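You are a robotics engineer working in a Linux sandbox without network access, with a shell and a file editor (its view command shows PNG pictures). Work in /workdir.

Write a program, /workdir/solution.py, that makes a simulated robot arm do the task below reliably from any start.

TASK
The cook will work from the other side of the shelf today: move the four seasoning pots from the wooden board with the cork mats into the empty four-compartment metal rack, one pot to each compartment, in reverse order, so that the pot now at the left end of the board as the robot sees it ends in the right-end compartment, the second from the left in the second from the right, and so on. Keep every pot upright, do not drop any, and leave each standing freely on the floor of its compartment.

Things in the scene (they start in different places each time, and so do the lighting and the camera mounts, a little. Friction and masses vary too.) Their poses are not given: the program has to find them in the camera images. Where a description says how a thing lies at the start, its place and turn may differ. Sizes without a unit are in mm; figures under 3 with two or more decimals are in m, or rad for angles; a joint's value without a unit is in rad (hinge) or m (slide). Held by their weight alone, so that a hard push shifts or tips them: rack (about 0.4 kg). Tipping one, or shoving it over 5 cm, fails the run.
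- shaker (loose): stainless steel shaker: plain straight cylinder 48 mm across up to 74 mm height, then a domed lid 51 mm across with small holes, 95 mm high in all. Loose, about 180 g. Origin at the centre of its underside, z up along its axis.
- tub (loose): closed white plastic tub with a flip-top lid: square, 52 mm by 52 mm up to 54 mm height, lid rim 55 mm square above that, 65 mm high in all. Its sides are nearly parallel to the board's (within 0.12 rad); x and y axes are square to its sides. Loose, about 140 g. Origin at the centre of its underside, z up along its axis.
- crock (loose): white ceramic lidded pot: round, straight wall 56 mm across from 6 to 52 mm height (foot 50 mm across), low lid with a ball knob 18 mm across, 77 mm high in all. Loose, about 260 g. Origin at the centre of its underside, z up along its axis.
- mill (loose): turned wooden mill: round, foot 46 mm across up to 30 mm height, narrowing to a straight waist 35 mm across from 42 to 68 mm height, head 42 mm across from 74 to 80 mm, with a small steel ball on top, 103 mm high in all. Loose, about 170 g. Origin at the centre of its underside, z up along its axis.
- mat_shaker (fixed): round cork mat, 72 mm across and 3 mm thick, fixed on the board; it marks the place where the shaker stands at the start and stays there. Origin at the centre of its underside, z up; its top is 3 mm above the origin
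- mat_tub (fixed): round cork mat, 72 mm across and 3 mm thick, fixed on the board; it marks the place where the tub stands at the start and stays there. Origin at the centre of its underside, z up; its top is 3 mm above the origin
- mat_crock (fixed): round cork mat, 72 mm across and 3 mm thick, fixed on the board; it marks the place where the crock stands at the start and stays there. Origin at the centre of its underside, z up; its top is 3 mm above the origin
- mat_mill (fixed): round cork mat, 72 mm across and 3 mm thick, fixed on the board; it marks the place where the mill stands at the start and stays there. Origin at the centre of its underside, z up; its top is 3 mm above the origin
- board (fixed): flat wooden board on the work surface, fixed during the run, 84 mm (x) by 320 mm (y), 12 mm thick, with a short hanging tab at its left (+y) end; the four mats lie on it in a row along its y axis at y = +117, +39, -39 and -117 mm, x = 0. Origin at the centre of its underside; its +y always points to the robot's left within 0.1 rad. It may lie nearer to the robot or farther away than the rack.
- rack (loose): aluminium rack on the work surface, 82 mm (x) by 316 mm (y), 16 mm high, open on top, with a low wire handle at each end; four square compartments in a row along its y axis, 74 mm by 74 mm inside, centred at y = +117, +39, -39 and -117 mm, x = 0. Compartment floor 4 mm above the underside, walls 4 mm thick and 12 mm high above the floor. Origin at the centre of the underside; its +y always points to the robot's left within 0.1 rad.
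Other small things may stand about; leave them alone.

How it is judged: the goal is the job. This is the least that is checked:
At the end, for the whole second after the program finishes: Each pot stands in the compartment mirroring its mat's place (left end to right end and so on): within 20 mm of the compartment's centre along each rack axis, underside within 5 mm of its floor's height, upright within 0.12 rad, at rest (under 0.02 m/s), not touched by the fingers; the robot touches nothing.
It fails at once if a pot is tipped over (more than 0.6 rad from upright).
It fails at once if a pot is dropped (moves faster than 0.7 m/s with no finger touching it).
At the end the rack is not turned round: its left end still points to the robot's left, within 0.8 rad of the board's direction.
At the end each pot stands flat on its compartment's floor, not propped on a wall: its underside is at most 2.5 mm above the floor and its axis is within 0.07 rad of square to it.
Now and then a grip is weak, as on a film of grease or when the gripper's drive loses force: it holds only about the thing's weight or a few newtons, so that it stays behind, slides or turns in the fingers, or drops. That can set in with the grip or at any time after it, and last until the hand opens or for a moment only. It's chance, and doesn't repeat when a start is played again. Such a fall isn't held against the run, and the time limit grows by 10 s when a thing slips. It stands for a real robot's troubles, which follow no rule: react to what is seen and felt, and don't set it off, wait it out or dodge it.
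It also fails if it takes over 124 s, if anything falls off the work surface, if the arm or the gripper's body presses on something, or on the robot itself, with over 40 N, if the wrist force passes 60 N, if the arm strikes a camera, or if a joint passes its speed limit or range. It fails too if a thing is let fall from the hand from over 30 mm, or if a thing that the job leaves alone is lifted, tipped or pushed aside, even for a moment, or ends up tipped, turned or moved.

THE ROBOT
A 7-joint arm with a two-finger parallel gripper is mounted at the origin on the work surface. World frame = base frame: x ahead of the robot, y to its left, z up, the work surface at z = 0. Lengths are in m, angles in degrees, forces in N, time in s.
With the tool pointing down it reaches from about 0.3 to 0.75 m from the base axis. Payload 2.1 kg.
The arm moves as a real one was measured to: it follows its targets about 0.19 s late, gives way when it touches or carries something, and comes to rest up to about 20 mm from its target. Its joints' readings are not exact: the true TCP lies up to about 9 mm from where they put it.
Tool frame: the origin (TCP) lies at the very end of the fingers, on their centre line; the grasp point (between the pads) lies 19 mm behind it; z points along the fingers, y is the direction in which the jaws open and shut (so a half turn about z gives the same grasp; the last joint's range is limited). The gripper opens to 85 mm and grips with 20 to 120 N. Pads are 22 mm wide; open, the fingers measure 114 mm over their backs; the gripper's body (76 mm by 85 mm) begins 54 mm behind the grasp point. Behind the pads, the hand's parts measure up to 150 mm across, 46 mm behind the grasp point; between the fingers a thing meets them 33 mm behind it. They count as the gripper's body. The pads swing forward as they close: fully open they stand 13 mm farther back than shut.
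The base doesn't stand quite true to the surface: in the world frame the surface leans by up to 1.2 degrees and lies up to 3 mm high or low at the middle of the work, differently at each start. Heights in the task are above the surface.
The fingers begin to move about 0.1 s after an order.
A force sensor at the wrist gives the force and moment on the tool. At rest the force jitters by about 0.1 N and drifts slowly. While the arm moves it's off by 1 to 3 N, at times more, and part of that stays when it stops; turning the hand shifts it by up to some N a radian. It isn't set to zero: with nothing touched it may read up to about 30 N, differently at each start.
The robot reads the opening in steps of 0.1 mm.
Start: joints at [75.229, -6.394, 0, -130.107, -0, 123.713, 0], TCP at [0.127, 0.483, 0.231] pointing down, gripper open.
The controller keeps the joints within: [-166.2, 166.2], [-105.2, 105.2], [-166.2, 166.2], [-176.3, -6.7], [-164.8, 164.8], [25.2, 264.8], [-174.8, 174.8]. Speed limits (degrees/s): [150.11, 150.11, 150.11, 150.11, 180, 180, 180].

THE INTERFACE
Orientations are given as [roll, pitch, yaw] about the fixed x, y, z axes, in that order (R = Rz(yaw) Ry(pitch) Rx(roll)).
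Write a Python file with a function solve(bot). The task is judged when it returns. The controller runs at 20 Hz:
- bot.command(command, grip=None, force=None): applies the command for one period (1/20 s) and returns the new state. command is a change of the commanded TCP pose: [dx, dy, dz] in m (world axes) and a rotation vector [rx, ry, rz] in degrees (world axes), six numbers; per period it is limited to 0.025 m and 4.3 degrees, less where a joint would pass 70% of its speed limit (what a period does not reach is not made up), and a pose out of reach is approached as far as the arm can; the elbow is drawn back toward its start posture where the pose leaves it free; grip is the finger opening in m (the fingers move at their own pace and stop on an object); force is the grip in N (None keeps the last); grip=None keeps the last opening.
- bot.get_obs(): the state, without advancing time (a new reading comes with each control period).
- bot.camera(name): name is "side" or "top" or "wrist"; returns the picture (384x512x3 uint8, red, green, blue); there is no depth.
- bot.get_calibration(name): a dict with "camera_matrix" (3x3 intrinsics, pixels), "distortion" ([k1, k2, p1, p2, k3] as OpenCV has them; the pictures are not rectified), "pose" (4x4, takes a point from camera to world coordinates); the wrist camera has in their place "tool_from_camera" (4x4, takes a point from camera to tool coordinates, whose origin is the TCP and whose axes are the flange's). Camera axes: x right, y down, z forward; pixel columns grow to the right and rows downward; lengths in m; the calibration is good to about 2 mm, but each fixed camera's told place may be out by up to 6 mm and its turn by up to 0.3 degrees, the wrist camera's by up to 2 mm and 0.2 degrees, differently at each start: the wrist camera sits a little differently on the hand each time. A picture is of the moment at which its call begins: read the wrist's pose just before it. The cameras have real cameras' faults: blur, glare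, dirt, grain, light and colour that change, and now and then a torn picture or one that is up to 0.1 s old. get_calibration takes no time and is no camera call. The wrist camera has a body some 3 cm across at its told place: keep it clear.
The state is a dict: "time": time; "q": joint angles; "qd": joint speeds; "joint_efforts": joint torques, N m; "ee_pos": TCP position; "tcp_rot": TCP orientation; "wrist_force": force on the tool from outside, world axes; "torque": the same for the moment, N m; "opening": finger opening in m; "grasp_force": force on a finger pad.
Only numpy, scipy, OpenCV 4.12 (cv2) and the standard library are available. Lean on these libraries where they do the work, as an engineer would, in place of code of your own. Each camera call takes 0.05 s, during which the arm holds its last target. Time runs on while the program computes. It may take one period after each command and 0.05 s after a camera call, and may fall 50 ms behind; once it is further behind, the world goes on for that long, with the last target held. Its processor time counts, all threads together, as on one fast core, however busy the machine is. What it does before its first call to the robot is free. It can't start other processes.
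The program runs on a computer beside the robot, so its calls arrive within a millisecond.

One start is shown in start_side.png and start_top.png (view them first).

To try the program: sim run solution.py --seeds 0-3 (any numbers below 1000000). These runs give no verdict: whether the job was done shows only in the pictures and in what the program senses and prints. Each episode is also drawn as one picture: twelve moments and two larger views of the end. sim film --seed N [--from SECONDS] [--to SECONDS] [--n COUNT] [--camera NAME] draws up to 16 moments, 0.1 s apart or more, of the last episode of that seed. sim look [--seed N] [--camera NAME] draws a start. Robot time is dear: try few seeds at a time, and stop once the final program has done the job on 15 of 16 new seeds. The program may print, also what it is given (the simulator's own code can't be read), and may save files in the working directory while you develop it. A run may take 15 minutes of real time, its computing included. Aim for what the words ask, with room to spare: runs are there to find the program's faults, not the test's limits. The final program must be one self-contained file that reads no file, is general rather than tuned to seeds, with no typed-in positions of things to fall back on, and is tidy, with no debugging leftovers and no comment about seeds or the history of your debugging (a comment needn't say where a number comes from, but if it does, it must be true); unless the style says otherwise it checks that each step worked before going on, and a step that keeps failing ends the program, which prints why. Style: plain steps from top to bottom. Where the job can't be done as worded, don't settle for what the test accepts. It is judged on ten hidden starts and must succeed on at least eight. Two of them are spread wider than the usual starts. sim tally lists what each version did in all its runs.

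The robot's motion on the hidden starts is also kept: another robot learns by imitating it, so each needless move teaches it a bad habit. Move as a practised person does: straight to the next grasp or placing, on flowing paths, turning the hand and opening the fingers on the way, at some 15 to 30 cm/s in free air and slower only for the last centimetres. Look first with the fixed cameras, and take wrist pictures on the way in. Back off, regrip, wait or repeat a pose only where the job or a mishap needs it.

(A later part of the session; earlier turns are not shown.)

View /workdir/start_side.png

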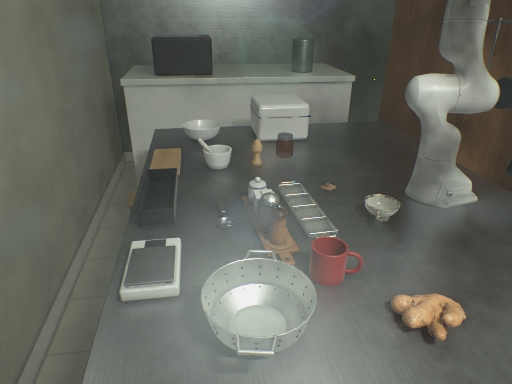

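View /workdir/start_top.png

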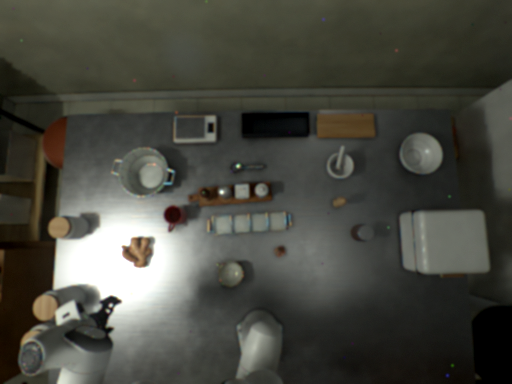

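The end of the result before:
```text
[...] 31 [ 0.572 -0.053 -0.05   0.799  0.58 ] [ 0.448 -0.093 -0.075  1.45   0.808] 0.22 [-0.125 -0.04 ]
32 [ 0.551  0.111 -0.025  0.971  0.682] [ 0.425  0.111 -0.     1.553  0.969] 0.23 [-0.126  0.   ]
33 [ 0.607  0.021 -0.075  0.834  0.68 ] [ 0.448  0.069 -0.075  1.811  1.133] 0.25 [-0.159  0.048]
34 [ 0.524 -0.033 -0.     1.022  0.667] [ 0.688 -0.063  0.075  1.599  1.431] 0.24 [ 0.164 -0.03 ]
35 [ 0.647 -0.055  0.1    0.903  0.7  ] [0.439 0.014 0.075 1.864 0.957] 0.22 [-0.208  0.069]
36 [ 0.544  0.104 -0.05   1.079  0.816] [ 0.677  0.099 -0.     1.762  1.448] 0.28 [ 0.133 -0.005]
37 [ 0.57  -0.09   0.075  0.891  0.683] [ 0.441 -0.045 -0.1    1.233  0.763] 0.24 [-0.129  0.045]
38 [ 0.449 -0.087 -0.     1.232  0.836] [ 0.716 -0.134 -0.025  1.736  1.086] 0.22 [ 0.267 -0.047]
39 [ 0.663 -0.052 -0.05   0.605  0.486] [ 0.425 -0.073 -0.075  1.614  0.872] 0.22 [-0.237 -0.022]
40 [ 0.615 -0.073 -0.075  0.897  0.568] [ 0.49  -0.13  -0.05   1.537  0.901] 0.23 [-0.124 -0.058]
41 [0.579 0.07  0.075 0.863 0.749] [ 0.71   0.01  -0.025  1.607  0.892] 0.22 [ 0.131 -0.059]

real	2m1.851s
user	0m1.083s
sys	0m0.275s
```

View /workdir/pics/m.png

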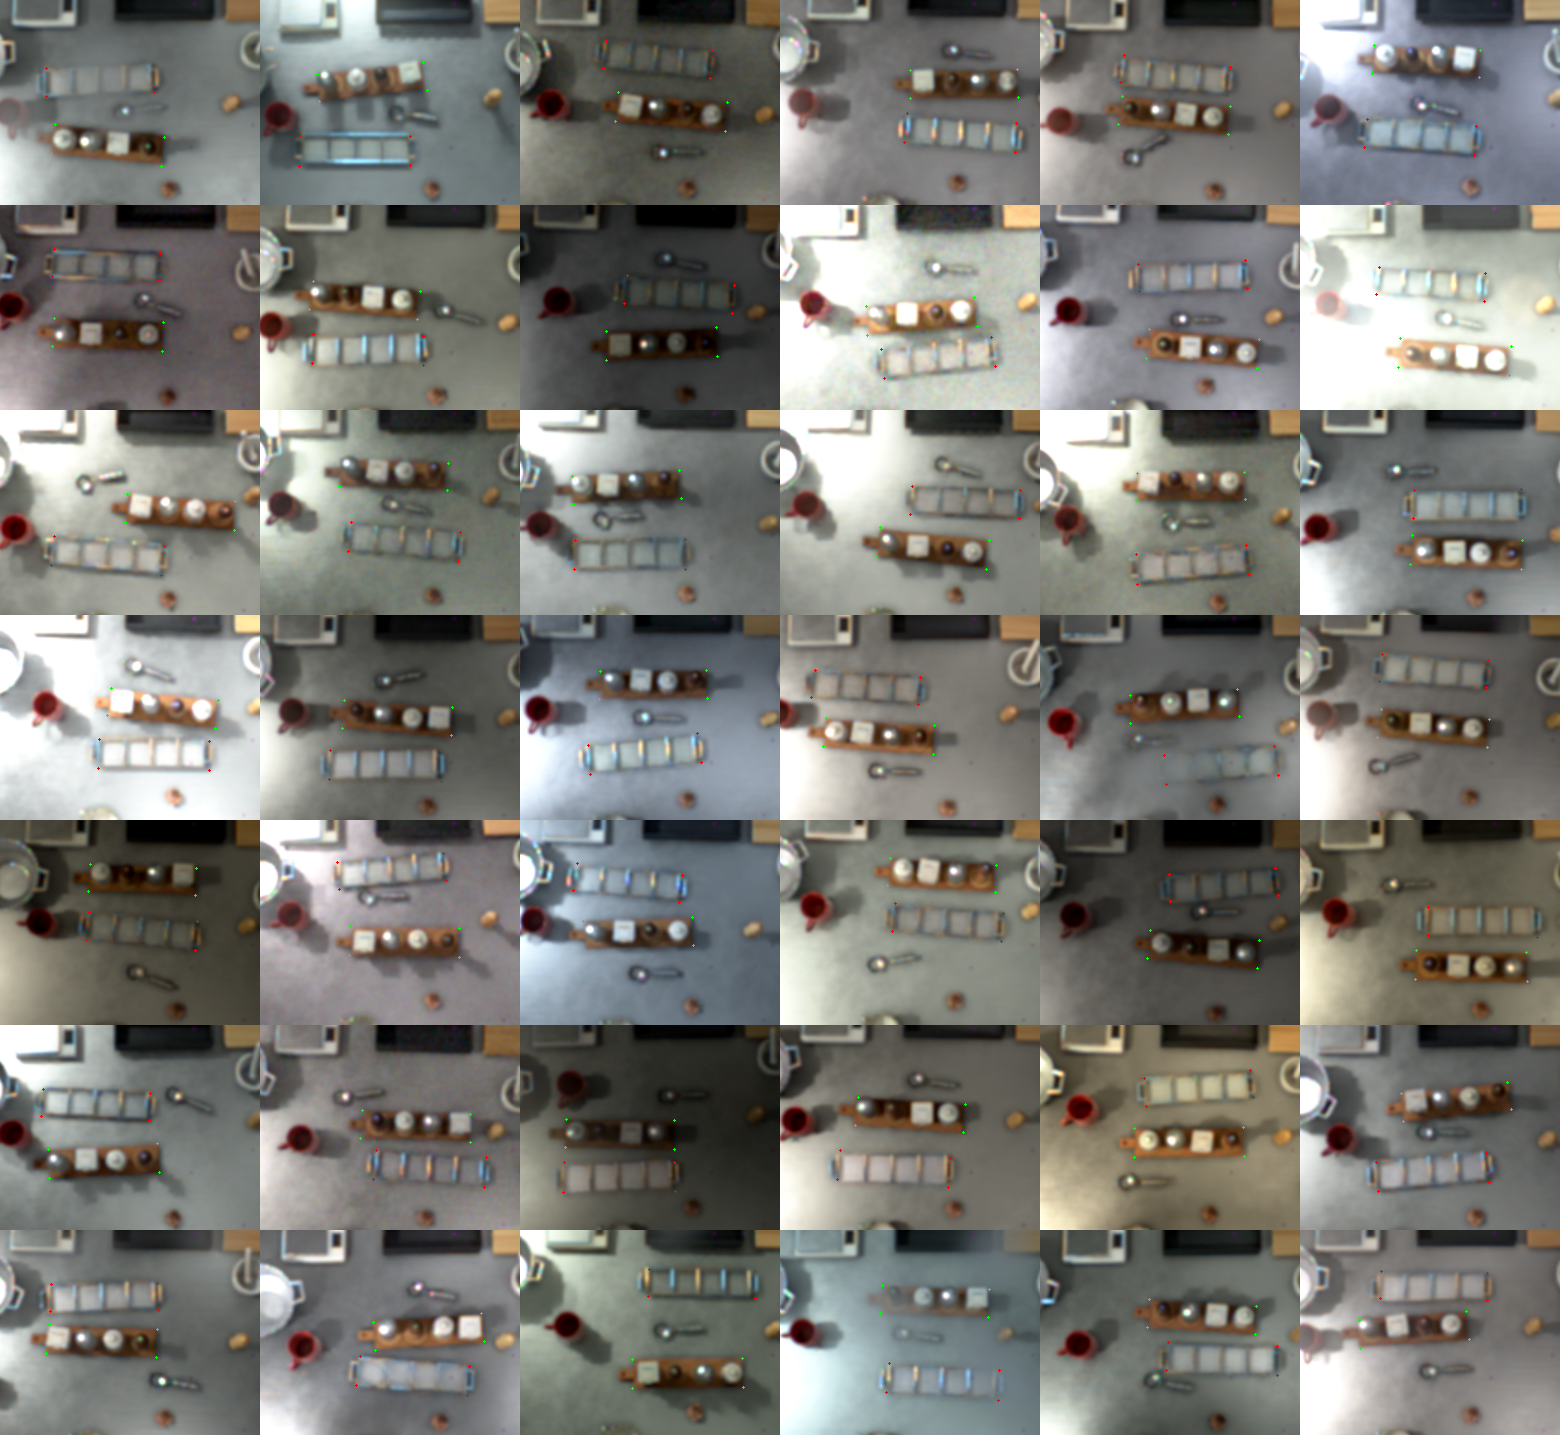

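```bash
cd /workdir; (cat dev/top.py; cat <<'E'
import pickle,time
def solve(bot):
    cal={n:bot.get_calibration(n) for n in('top','side','wrist')}
    top=[bot.camera('top') for _ in range(3)]; side=bot.camera('side')
    b,r=survey(View(top[0],cal['top'],cal['top']['pose']))
    o=bot.get_obs(); S=dict(p=o['ee_pos'].copy(),R=Rot.from_euler('xyz',o['tcp_rot'],degrees=True)); log=[];pics=[]
    def snap(tag):
        o=bot.get_obs(); pics.append((tag,o,bot.camera('wrist')))
    def go(p,yaw,T,hold=16,every=0):
        p0,R0=S['p'].copy(),S['R']; w=(Rot.from_euler('xyz',[np.pi,0,yaw+np.pi/2])*R0.inv()).as_rotvec()
        n=int(T*20)
        for k in range(1,n+hold+1):
            u=min(k/n,1); s=u**3*(10-15*u+6*u*u)
            q=p0+s*(np.array(p)-p0); R=Rot.from_rotvec(s*w)*R0
            o=bot.command(np.r_[q-S['p'],(R*S['R'].inv()).as_rotvec(degrees=True)]); S['p'],S['R']=q,R
            log.append((q,R.as_matrix(),o))
            if every and k%every==0 and k<n+4: snap('mov')
        print(np.round((o['ee_pos']-p)*1000,1),np.round((Rot.from_euler('xyz',o['tcp_rot'],degrees=True)*R.inv()).as_rotvec(degrees=True),2),o['wrist_force'].round(1))
        snap('still')
    at=lambda f,y,z:np.array([f[0]-y*np.sin(f[2]),f[1]+y*np.cos(f[2]),z])
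    m=(b+r)/2
    go([m[0],m[1]+0.02,0.28],b[2],2.6,every=8)
    go(at(b,.117,.2),b[2],1.0,every=6)
    go(at(b,.117,.14),b[2],.8)
    go(at(b,.039,.14),b[2],.8)
    go(at(b,-.039,.14),b[2],.8)
    go(at(b,-.117,.14),b[2],.8)
    go(at(r,-.117,.14),r[2],1.2)
    go(at(r,-.117,.07),r[2],.8)
    go(at(r,.117,.07),r[2],1.4)
    for d in ([.003,0,0],[.006,0,0],[0,0,0],[0,.003,0],[0,-.003,0],[0,0,-.004]):
        go(at(r,.117,.07)+d,r[2],.1,14)
    pickle.dump(dict(cal=cal,top=top,side=side,b=b,r=r,log=log,pics=pics),open('/workdir/data/probe_%03d.pkl'%(b[0]*1000),'wb'))
E
) > dev/probe1.py; sim run dev/probe1.py --seeds 0-1; ls data/*.pkl
```

```text
seed 0: ran (25.16 s, 0.26 s of it while the program computed)
  peaks (forces smoothed over 0.04 s; joint_speed as a share of its limit): {'wrist_N': 1.69, 'joint_speed': 0.44}
  printed:
    [-0.  -1.9 -3.7] [-0.37 -0.89 -0.58] [  3.1   6.4 -10.9]
    [ 3.7 -1.6 -3.4] [-0.84  1.08  1.16] [  3.3   6.6 -10.9]
    [-1.1 -3.5 -2.8] [-0.8   0.87  0.89] [  3.5   6.5 -11. ]
    [ 1.5  0.6 -3.2] [-0.37  1.34 -0.53] [  3.3   6.5 -10.7]
    [ 1.2  1.8 -3.1] [ 0.23  1.55 -0.74] [  3.1   6.5 -10.8]
    [ 1.4  1.3 -3.3] [ 0.36  1.62 -0.72] [  3.3   6.6 -10.6]
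    [ 0.  -1.2 -4.8] [-0.55 -0.56 -0.59] [  3.3   6.5 -10.8]
    [-3.7 -0.6 -5.5] [-0.32  1.21 -0.58] [  3.1   6.5 -10.7]
    [-2.2  0.9 -2.1] [ 1.11 -0.41  0.8 ] [  3.2   6.6 -10.7]
    [-2.  -0.5 -1.9] [ 1.02 -0.44  0.63] [  3.3   6.6 -10.8]
    [-1.8 -1.  -1.9] [ 0.87 -0.49  0.56] [  3.1   6.8 -10.7]
    [ 3.7  0.4 -1.9] [ 0.77 -0.53  0.74] [  3.2   6.5 -10.7]
    [ 2.9 -0.3 -1.9] [ 0.69 -0.55  0.97] [  3.2   6.6 -10.8]
    [ 4.7  0.4 -2. ] [ 0.44 -0.63  0.6 ] [  3.1   6.8 -10.8]
    [ 2.8 -1.1 -1.2] [ 0.36 -0.37  0.77] [  3.1   6.6 -10.7]
seed 1: ran (25.16 s, 0.26 s of it while the program computed)
  peaks (forces smoothed over 0.04 s; joint_speed as a share of its limit): {'wrist_N': 1.61, 'joint_speed': 0.45}
  printed:
    [-0.1 -1.8 -3.6] [-0.29 -0.83 -0.6 ] [ 1.  -5.8 -2.9]
    [-3.8 -1.6 -4.4] [-0.04  0.68  0.26] [ 1.1 -5.9 -3. ]
    [-1.8  0.3 -4.6] [0.29 1.27 0.51] [ 1.1 -5.9 -2.6]
    [ 3.3  2.  -5.3] [ 0.25  1.29 -0.58] [ 1.1 -6.  -3. ]
    [ 3.6  1.3 -5.5] [ 0.4   1.31 -0.69] [ 1.3 -5.9 -2.7]
    [-2.4  1.1 -5.5] [ 0.53  1.25 -0.67] [ 0.8 -5.8 -2.4]
    [-0.6 -0.1 -0.9] [0.88 1.48 0.75] [ 1.1 -6.  -2.9]
    [-5.2 -1.8 -3.9] [0.63 1.38 0.57] [ 0.8 -6.2 -2.8]
    [-0.8 -1.  -2.3] [ 0.99 -0.37  0.64] [ 1.  -6.3 -2.7]
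    [-0.8 -2.  -1.4] [ 0.74 -0.57  0.53] [ 1.1 -6.2 -2.8]
    [-0.5 -2.4 -1.5] [ 0.56 -0.68  0.41] [ 1.  -6.  -2.9]
    [ 4.1 -0.8 -1.7] [ 0.38 -0.69  0.74] [ 1.2 -6.1 -2.9]
    [ 2.9 -1.9 -1.8] [ 0.33 -0.71  0.95] [ 1.1 -6.  -2.8]
    [ 5.3 -0.  -1.9] [ 0.24 -0.73  0.39] [ 1.  -5.7 -2.5]
    [ 2.8 -1.8 -0.6] [ 0.09 -0.45  0.56] [ 1.2 -6.  -2.7]
seed 0 drawn, picture: /workdir/pics/film_3_0.png
seed 1 drawn, picture: /workdir/pics/film_3_1.png
2 run
data/probe_444.pkl
data/probe_626.pkl
```

```bash
cd /workdir; python3 -c "import matplotlib; print(matplotlib.__version__)"; python3 -c "
import cv2,numpy as np,pickle
np.set_printoptions(precision=1,suppress=True,linewidth=200)
for n in('444','626'):
  d=pickle.load(open(f'data/probe_{n}.pkl','rb'))
  ims=[p[2][...,::-1] for p in d['pics']]
  ims=[ims[i] for i in (3,4,6,8,10,11,12,13,14,15,16,17)]
  cv2.imwrite(f'pics/m{n}.png',np.vstack([np.hstack(ims[i:i+3]) for i in range(0,12,3)]))
for q,R,o in d['log'][:140:2]+d['log'][-90:-30]: print('%.2f'%o['time'],q*1000,(o['ee_pos']-q)*1000,o['tcp_rot'],o['wrist_force'])
"
```

View /workdir/pics/m444.png

View /workdir/pics/m626.png

```text
0.51 [127.4 483.1 228.6] [-0.  0. -0.] [-180.     0.3   75.2] [ 1.  -6.  -2.7]
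0.61 [128.1 482.5 228.7] [-0.7  0.6 -0.1] [180.    0.3  75.2] [ 0.9 -6.1 -3. ]
0.71 [130.4 480.5 229. ] [-3.1  2.7 -0.3] [180.    0.3  75.2] [ 0.9 -6.1 -2.9]
0.81 [135.2 476.3 229.6] [-7.5  6.8 -1. ] [-180.     0.3   75.2] [ 0.6 -6.  -2.7]
0.96 [143.  469.4 230.6] [-11.3  12.3  -2.2] [-180.     0.3   75.1] [ 0.9 -5.8 -3. ]
1.06 [154.1 459.7 232.1] [-17.   19.8  -4.4] [-179.9    0.4   75.2] [ 0.2 -6.  -2.5]
1.16 [168.5 447.1 233.9] [-23.6  28.   -7. ] [-179.8    0.5   75.6] [-0.2 -5.8 -3.5]
1.26 [186.2 431.5 236.2] [-29.   35.6  -9.1] [-179.8    0.6   76.2] [ 0.3 -4.9 -3.2]
1.41 [207.  413.3 238.9] [-23.   35.   -9.3] [-179.8    0.4   77.3] [ 1.9 -5.8 -3.1]
1.51 [230.4 392.7 242. ] [-28.8  41.9  -9.7] [-179.8    0.1   77.9] [ 0.8 -5.6 -2.6]
1.61 [256.  370.2 245.3] [-36.2  48.6 -10.2] [-179.9    0.    78.9] [-0.4 -4.  -3.7]
1.71 [283.3 346.2 248.8] [-40.7  52.7 -10.6] [-180.     0.    80.2] [-0.3 -5.7 -3.4]
1.86 [311.5 321.4 252.5] [-27.9  41.1  -8.5] [180.   -0.1  82.1] [ 1.9 -6.  -0.8]
1.96 [340.1 296.3 256.2] [-33.2  44.1  -8.5] [-179.9   -0.3   82.9] [ 1.3 -6.2 -2.9]
2.06 [368.3 271.5 259.8] [-40.3  47.6  -9.6] [-180.    -0.4   84.3] [-0.1 -5.3 -2.5]
2.16 [395.6 247.5 263.4] [-44.5  47.4 -11.6] [180.   -0.6  85.8] [ 1.3 -5.  -3.6]
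2.31 [421.2 225.  266.7] [-33.5  30.7  -9.4] [179.9  -1.2  87.9] [ 2.9 -6.9 -2.2]
2.41 [444.6 204.4 269.7] [-37.   29.9  -7.9] [179.8  -1.5  88.7] [ 1.4 -7.1 -2.3]
2.51 [465.4 186.2 272.4] [-39.8  30.4  -6.5] [179.5  -1.5  90. ] [ 0.6 -5.2 -2.3]
2.61 [483.1 170.6 274.7] [-37.8  27.5  -5.3] [179.1  -1.2  91.3] [ 0.9 -5.7 -1.7]
2.76 [497.5 158.  276.5] [-23.9  13.7  -3.4] [178.9  -0.7  92.8] [ 1.4 -7.1 -1.4]
2.86 [508.6 148.2 278. ] [-21.1  11.1  -4.1] [178.9  -0.5  93.3] [ 1.9 -6.4 -3.1]
2.96 [516.4 141.4 279. ] [-18.3   9.9  -4.6] [179.   -0.3  93.9] [ 0.5 -6.3 -2.7]
3.06 [521.2 137.2 279.6] [-13.6   7.   -4.5] [179.   -0.1  94.4] [ 1.1 -6.3 -3. ]
3.21 [523.5 135.2 279.9] [-5.2 -0.  -4.2] [179.1   0.   94.8] [ 2.1 -6.6 -3.4]
3.31 [524.2 134.6 280. ] [-2.  -2.4 -4.2] [179.2   0.2  94.9] [ 1.2 -6.1 -2.9]
3.41 [524.2 134.5 280. ] [-0.4 -2.9 -4.2] [179.2   0.3  95. ] [ 1.3 -6.2 -2.6]
3.51 [524.2 134.5 280. ] [ 0.  -2.3 -4.1] [179.2   0.3  95.1] [ 1.  -5.7 -2.8]
3.61 [524.2 134.5 280. ] [-0.  -1.7 -4. ] [179.2   0.3  95.1] [ 1.2 -5.6 -3. ]
3.71 [524.2 134.5 280. ] [-0.1 -1.4 -3.9] [179.2   0.4  95.1] [ 1.2 -5.7 -3.1]
3.81 [524.2 134.5 280. ] [-0.2 -1.5 -3.8] [179.2   0.4  95.1] [ 1.  -5.7 -3. ]
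3.91 [524.2 134.5 280. ] [-0.1 -1.6 -3.6] [179.2   0.4  95.1] [ 1.  -5.8 -2.8]
4.01 [524.2 134.5 280. ] [-0.1 -1.8 -3.6] [179.2   0.4  95.1] [ 1.  -5.6 -3. ]
4.11 [524.2 134.5 280. ] [-0.1 -1.8 -3.6] [179.2   0.4  95.1] [ 1.2 -5.7 -2.9]
4.26 [524.3 134.6 279.9] [-0.2 -1.9 -3.5] [179.2   0.4  95.1] [ 1.1 -5.9 -3. ]
4.36 [526.6 136.5 277.9] [-2.6 -3.7 -1.6] [179.2   0.4  95.1] [ 1.  -5.7 -3. ]
4.46 [533.6 142.1 271.7] [-9.4 -8.8  4.3] [179.2   0.3  95.1] [ 0.8 -6.2 -2.6]
4.61 [545.5 151.7 261.2] [-18.8 -14.1  11.9] [179.5   0.2  95.1] [ 1.  -6.3 -2.1]
4.71 [561.  164.2 247.5] [-30.7 -21.6  20.9] [179.9   0.2  95.1] [ 1.1 -7.1 -2.7]
4.81 [577.9 177.8 232.5] [-40.3 -27.1  28.7] [-179.8    0.1   95.1] [ 0.4 -6.5 -1.9]
4.96 [593.4 190.3 218.8] [-36.1 -21.7  25.2] [-179.8    0.    95.2] [ 0.5 -6.4 -2.4]
5.06 [605.3 199.9 208.3] [-34.9 -20.7  21.3] [-179.6    0.3   95.5] [ 0.3 -5.7 -3. ]
5.16 [612.3 205.6 202.1] [-29.5 -16.9  14.2] [-179.4    0.5   95.6] [ 1.1 -6.4 -2.9]
5.31 [614.6 207.4 200.1] [-16.4  -8.3   0.9] [-179.2    0.7   95.9] [ 1.3 -5.3 -3.3]
5.41 [614.7 207.5 200. ] [-10.2  -5.2  -4.8] [-179.1    0.9   96. ] [ 1.3 -5.9 -3.7]
5.51 [614.7 207.5 200. ] [-6.7 -4.1 -6.5] [-179.2    0.9   96. ] [ 1.4 -5.8 -3.2]
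5.61 [614.7 207.5 200. ] [-5.1 -3.7 -5.6] [-179.3    0.7   96. ] [ 0.9 -5.8 -2.8]
5.71 [614.7 207.5 200. ] [-3.9 -3.4 -4.4] [-179.4    0.5   96. ] [ 1.  -6.1 -2.9]
5.81 [614.7 207.5 200. ] [-3.4 -3.1 -4. ] [-179.4    0.4   95.9] [ 0.9 -6.2 -2.7]
5.91 [614.7 207.5 200. ] [-3.4 -2.7 -4. ] [-179.4    0.3   96. ] [ 0.9 -5.8 -2.9]
6.01 [614.7 207.5 200. ] [-3.6 -2.2 -4.2] [-179.4    0.1   96. ] [ 0.8 -5.9 -2.8]
6.11 [614.7 207.5 200. ] [-3.8 -1.7 -4.4] [-179.3    0.    96. ] [ 0.9 -5.8 -2.8]
6.26 [614.7 207.5 199.9] [-3.9 -1.2 -4.4] [-179.3   -0.1   96. ] [ 0.8 -5.8 -2.8]
6.36 [614.7 207.5 197.1] [-3.9 -1.1 -1.7] [-179.3   -0.2   96. ] [ 0.8 -5.9 -2.9]
6.46 [614.7 207.5 189.2] [-4.  -0.8  6.1] [-179.2   -0.3   96. ] [ 0.7 -5.9 -2.8]
6.56 [614.7 207.5 177. ] [-4.3 -0.5 17.3] [-179.1   -0.4   96. ] [ 1.  -5.8 -2.3]
6.66 [614.7 207.5 163. ] [-3.4 -0.1 26.5] [-179.2   -0.4   96. ] [ 0.8 -6.2 -1.9]
6.76 [614.7 207.5 150.8] [-2.3  0.1 28.3] [-179.2   -0.4   96. ] [ 1.2 -6.2 -1.8]
6.86 [614.7 207.5 142.9] [-1.9  0.1 21.7] [-179.2   -0.4   96. ] [ 1.3 -5.4 -3. ]
6.96 [614.7 207.5 140.1] [-2.1 -0.1 10.2] [-179.    -0.3   96. ] [ 0.3 -5.5 -3.2]
7.06 [614.7 207.5 140. ] [-2.2 -0.   0.3] [-178.9   -0.2   96. ] [ 1.2 -6.1 -3.9]
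7.16 [614.7 207.5 140. ] [-2.1  0.2 -3.9] [-178.7   -0.3   96. ] [ 0.9 -5.6 -3.6]
7.26 [614.7 207.5 140. ] [-2.   0.4 -4.2] [-178.8   -0.3   96. ] [ 1.  -6.  -2.7]
7.36 [614.7 207.5 140. ] [-1.8  0.3 -4.3] [-178.8   -0.4   96. ] [ 0.8 -6.1 -2.7]
7.46 [614.7 207.5 140. ] [-1.8  0.3 -4.3] [-178.8   -0.4   96.1] [ 0.9 -6.1 -2.6]
7.56 [614.7 207.5 140. ] [-1.8  0.3 -4.4] [-178.8   -0.4   96.1] [ 0.9 -6.1 -2.7]
7.66 [614.7 207.5 140. ] [-1.8  0.3 -4.5] [-178.8   -0.4   96.2] [ 0.7 -6.1 -2.6]
7.76 [614.7 207.5 140. ] [-1.8  0.3 -4.5] [-178.8   -0.4   96.2] [ 1.  -6.1 -2.6]
7.91 [614.7 207.3 140. ] [-1.8  0.4 -4.6] [-178.8   -0.4   96.3] [ 1.1 -6.1 -2.7]
8.01 [615.1 203.7 140. ] [-2.1  4.  -4.7] [-178.8   -0.4   96.3] [ 1.  -5.9 -2.5]
19.11 [425. 255.  70.] [-1.3 -1.7 -1.2] [179.5  -0.9  90.5] [ 1.  -6.3 -2.9]
19.16 [425. 255.  70.] [-0.9 -1.8 -1.1] [179.5  -0.9  90.5] [ 1.  -6.3 -2.8]
19.21 [425. 255.  70.] [-0.8 -1.9 -1.1] [179.5  -0.9  90.5] [ 1.  -6.1 -2.8]
19.26 [425. 255.  70.] [-0.7 -1.9 -1.1] [179.5  -0.8  90.5] [ 1.1 -6.3 -2.7]
19.31 [425. 255.  70.] [-0.7 -1.9 -1.2] [179.4  -0.8  90.5] [ 1.3 -6.2 -2.7]
19.36 [425. 255.  70.] [-0.7 -1.9 -1.3] [179.4  -0.8  90.5] [ 1.1 -6.1 -2.9]
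19.41 [425. 255.  70.] [-0.8 -1.9 -1.3] [179.4  -0.8  90.5] [ 1.2 -6.1 -2.8]
19.46 [425. 255.  70.] [-0.8 -1.9 -1.4] [179.4  -0.8  90.5] [ 1.3 -6.1 -2.7]
19.51 [425. 255.  70.] [-0.8 -2.  -1.4] [179.4  -0.8  90.5] [ 1.2 -6.1 -2.8]
19.56 [425. 255.  70.] [-0.8 -2.  -1.4] [179.4  -0.7  90.5] [ 1.1 -6.2 -2.8]
19.66 [426.5 255.   70. ] [-2.2 -2.1 -1.4] [179.4  -0.7  90.5] [ 1.  -6.2 -2.7]
19.71 [428. 255.  70.] [-3.7 -2.1 -1.4] [179.4  -0.7  90.5] [ 0.9 -6.2 -2.8]
19.76 [428. 255.  70.] [-3.5 -2.2 -1.4] [179.4  -0.7  90.5] [ 0.9 -6.2 -2.8]
19.81 [428. 255.  70.] [-2.9 -2.2 -1.2] [179.4  -0.7  90.5] [ 1.1 -6.5 -2.8]
19.86 [428. 255.  70.] [-2.3 -2.2 -1.1] [179.4  -0.7  90.5] [ 1.1 -6.3 -2.9]
19.91 [428. 255.  70.] [-1.6 -2.3 -1. ] [179.3  -0.7  90.4] [ 1.2 -6.1 -2.8]
19.96 [428. 255.  70.] [-1.1 -2.4 -1. ] [179.3  -0.7  90.4] [ 1.1 -6.  -2.6]
20.01 [428. 255.  70.] [-0.7 -2.4 -1. ] [179.3  -0.7  90.4] [ 1.1 -6.  -2.8]
20.06 [428. 255.  70.] [-0.5 -2.4 -1.1] [179.3  -0.6  90.4] [ 0.8 -6.  -2.7]
20.11 [428. 255.  70.] [-0.5 -2.4 -1.2] [179.3  -0.6  90.4] [ 1.  -6.  -2.9]
20.16 [428. 255.  70.] [-0.4 -2.4 -1.3] [179.3  -0.6  90.4] [ 1.  -5.9 -2.8]
20.21 [428. 255.  70.] [-0.5 -2.4 -1.4] [179.3  -0.6  90.4] [ 1.  -6.  -2.8]
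20.26 [428. 255.  70.] [-0.5 -2.4 -1.4] [179.3  -0.6  90.4] [ 0.9 -6.  -2.9]
20.31 [428. 255.  70.] [-0.5 -2.4 -1.5] [179.3  -0.6  90.4] [ 0.9 -6.  -2.9]
20.36 [428. 255.  70.] [-0.5 -2.4 -1.5] [179.3  -0.6  90.4] [ 0.8 -6.  -2.9]
20.41 [428. 255.  70.] [-0.5 -2.4 -1.5] [179.3  -0.6  90.4] [ 1.  -6.  -2.9]
20.51 [425. 255.  70.] [ 2.6 -2.5 -1.5] [179.3  -0.5  90.4] [ 1.1 -6.  -2.9]
20.56 [422. 255.  70.] [ 5.6 -2.5 -1.5] [179.3  -0.5  90.4] [ 1.  -6.3 -3. ]
20.61 [422. 255.  70.] [ 5.4 -2.3 -1.5] [179.3  -0.5  90.5] [ 1.  -6.5 -2.9]
20.66 [422. 255.  70.] [ 5.1 -2.  -1.5] [179.3  -0.5  90.5] [ 1.  -6.5 -2.8]
20.71 [422. 255.  70.] [ 4.6 -1.5 -1.6] [179.3  -0.5  90.6] [ 1.1 -6.1 -2.6]
20.76 [422. 255.  70.] [ 4.3 -0.9 -1.6] [179.3  -0.5  90.7] [ 0.8 -6.1 -2.7]
20.81 [422. 255.  70.] [ 4.  -0.5 -1.6] [179.4  -0.5  90.7] [ 0.9 -6.2 -2.6]
20.86 [422. 255.  70.] [ 3.8 -0.3 -1.6] [179.3  -0.5  90.8] [ 0.9 -6.2 -2.9]
20.91 [422. 255.  70.] [ 3.7 -0.2 -1.6] [179.3  -0.4  90.8] [ 0.9 -6.2 -2.9]
20.96 [422. 255.  70.] [ 3.7 -0.2 -1.6] [179.3  -0.4  90.8] [ 1. -6. -3.]
21.01 [422. 255.  70.] [ 3.8 -0.3 -1.7] [179.3  -0.4  90.8] [ 1.  -6.  -2.8]
21.06 [422. 255.  70.] [ 3.9 -0.4 -1.7] [179.3  -0.4  90.8] [ 1.  -6.2 -2.7]
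21.11 [422. 255.  70.] [ 4.  -0.5 -1.7] [179.3  -0.4  90.8] [ 1.1 -6.3 -2.8]
21.16 [422. 255.  70.] [ 4.  -0.7 -1.7] [179.3  -0.4  90.8] [ 1.2 -6.2 -2.9]
21.21 [422. 255.  70.] [ 4.1 -0.7 -1.7] [179.3  -0.4  90.8] [ 1.2 -6.2 -2.8]
21.26 [422. 255.  70.] [ 4.1 -0.8 -1.7] [179.3  -0.4  90.7] [ 1.2 -6.1 -2.9]
21.36 [422.  256.5  70. ] [ 4.1 -2.3 -1.7] [179.3  -0.4  90.8] [ 1.1 -6.1 -2.9]
21.41 [422. 258.  70.] [ 4.1 -3.8 -1.7] [179.3  -0.4  90.8] [ 1.2 -6.2 -2.9]
21.46 [422. 258.  70.] [ 4.  -3.6 -1.7] [179.3  -0.3  90.8] [ 1.1 -6.1 -2.7]
21.51 [422. 258.  70.] [ 3.8 -3.3 -1.7] [179.3  -0.3  90.8] [ 1.  -6.1 -3. ]
21.56 [422. 258.  70.] [ 3.5 -2.8 -1.7] [179.3  -0.3  90.9] [ 1.2 -6.1 -2.7]
21.61 [422. 258.  70.] [ 3.2 -2.3 -1.7] [179.3  -0.3  91. ] [ 0.9 -6.1 -2.5]
21.66 [422. 258.  70.] [ 2.9 -1.9 -1.7] [179.3  -0.3  91. ] [ 1.  -5.9 -2.6]
21.71 [422. 258.  70.] [ 2.8 -1.6 -1.7] [179.3  -0.3  91. ] [ 0.9 -6.  -2.5]
21.76 [422. 258.  70.] [ 2.7 -1.5 -1.7] [179.3  -0.3  91. ] [ 1.  -5.9 -2.6]
21.81 [422. 258.  70.] [ 2.7 -1.5 -1.7] [179.3  -0.3  91. ] [ 1.1 -6.1 -2.6]
21.86 [422. 258.  70.] [ 2.7 -1.6 -1.7] [179.3  -0.3  91. ] [ 1.  -5.9 -2.5]
21.91 [422. 258.  70.] [ 2.8 -1.7 -1.7] [179.3  -0.3  91. ] [ 0.9 -6.1 -2.8]
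21.96 [422. 258.  70.] [ 2.8 -1.8 -1.8] [179.3  -0.3  91. ] [ 1.  -6.1 -2.8]
22.01 [422. 258.  70.] [ 2.9 -1.8 -1.7] [179.3  -0.3  91. ] [ 1.1 -6.  -2.9]
22.06 [422. 258.  70.] [ 2.9 -1.9 -1.8] [179.3  -0.3  91. ] [ 1.  -6.1 -2.9]
22.11 [422. 258.  70.] [ 2.9 -1.9 -1.8] [179.3  -0.3  90.9] [ 1.1 -6.  -2.8]
22.21 [422. 255.  70.] [ 2.9  1.1 -1.8] [179.3  -0.3  90.9] [ 1.1 -6.  -2.8]
22.26 [422. 252.  70.] [ 2.9  4.1 -1.8] [179.3  -0.3  90.9] [ 1.1 -5.8 -2.8]
Traceback (most recent call last):
  File "<string>", line 1, in <module>
    import matplotlib; print(matplotlib.__version__)
    ^^^^^^^^^^^^^^^^^
ModuleNotFoundError: No module named 'matplotlib'
```

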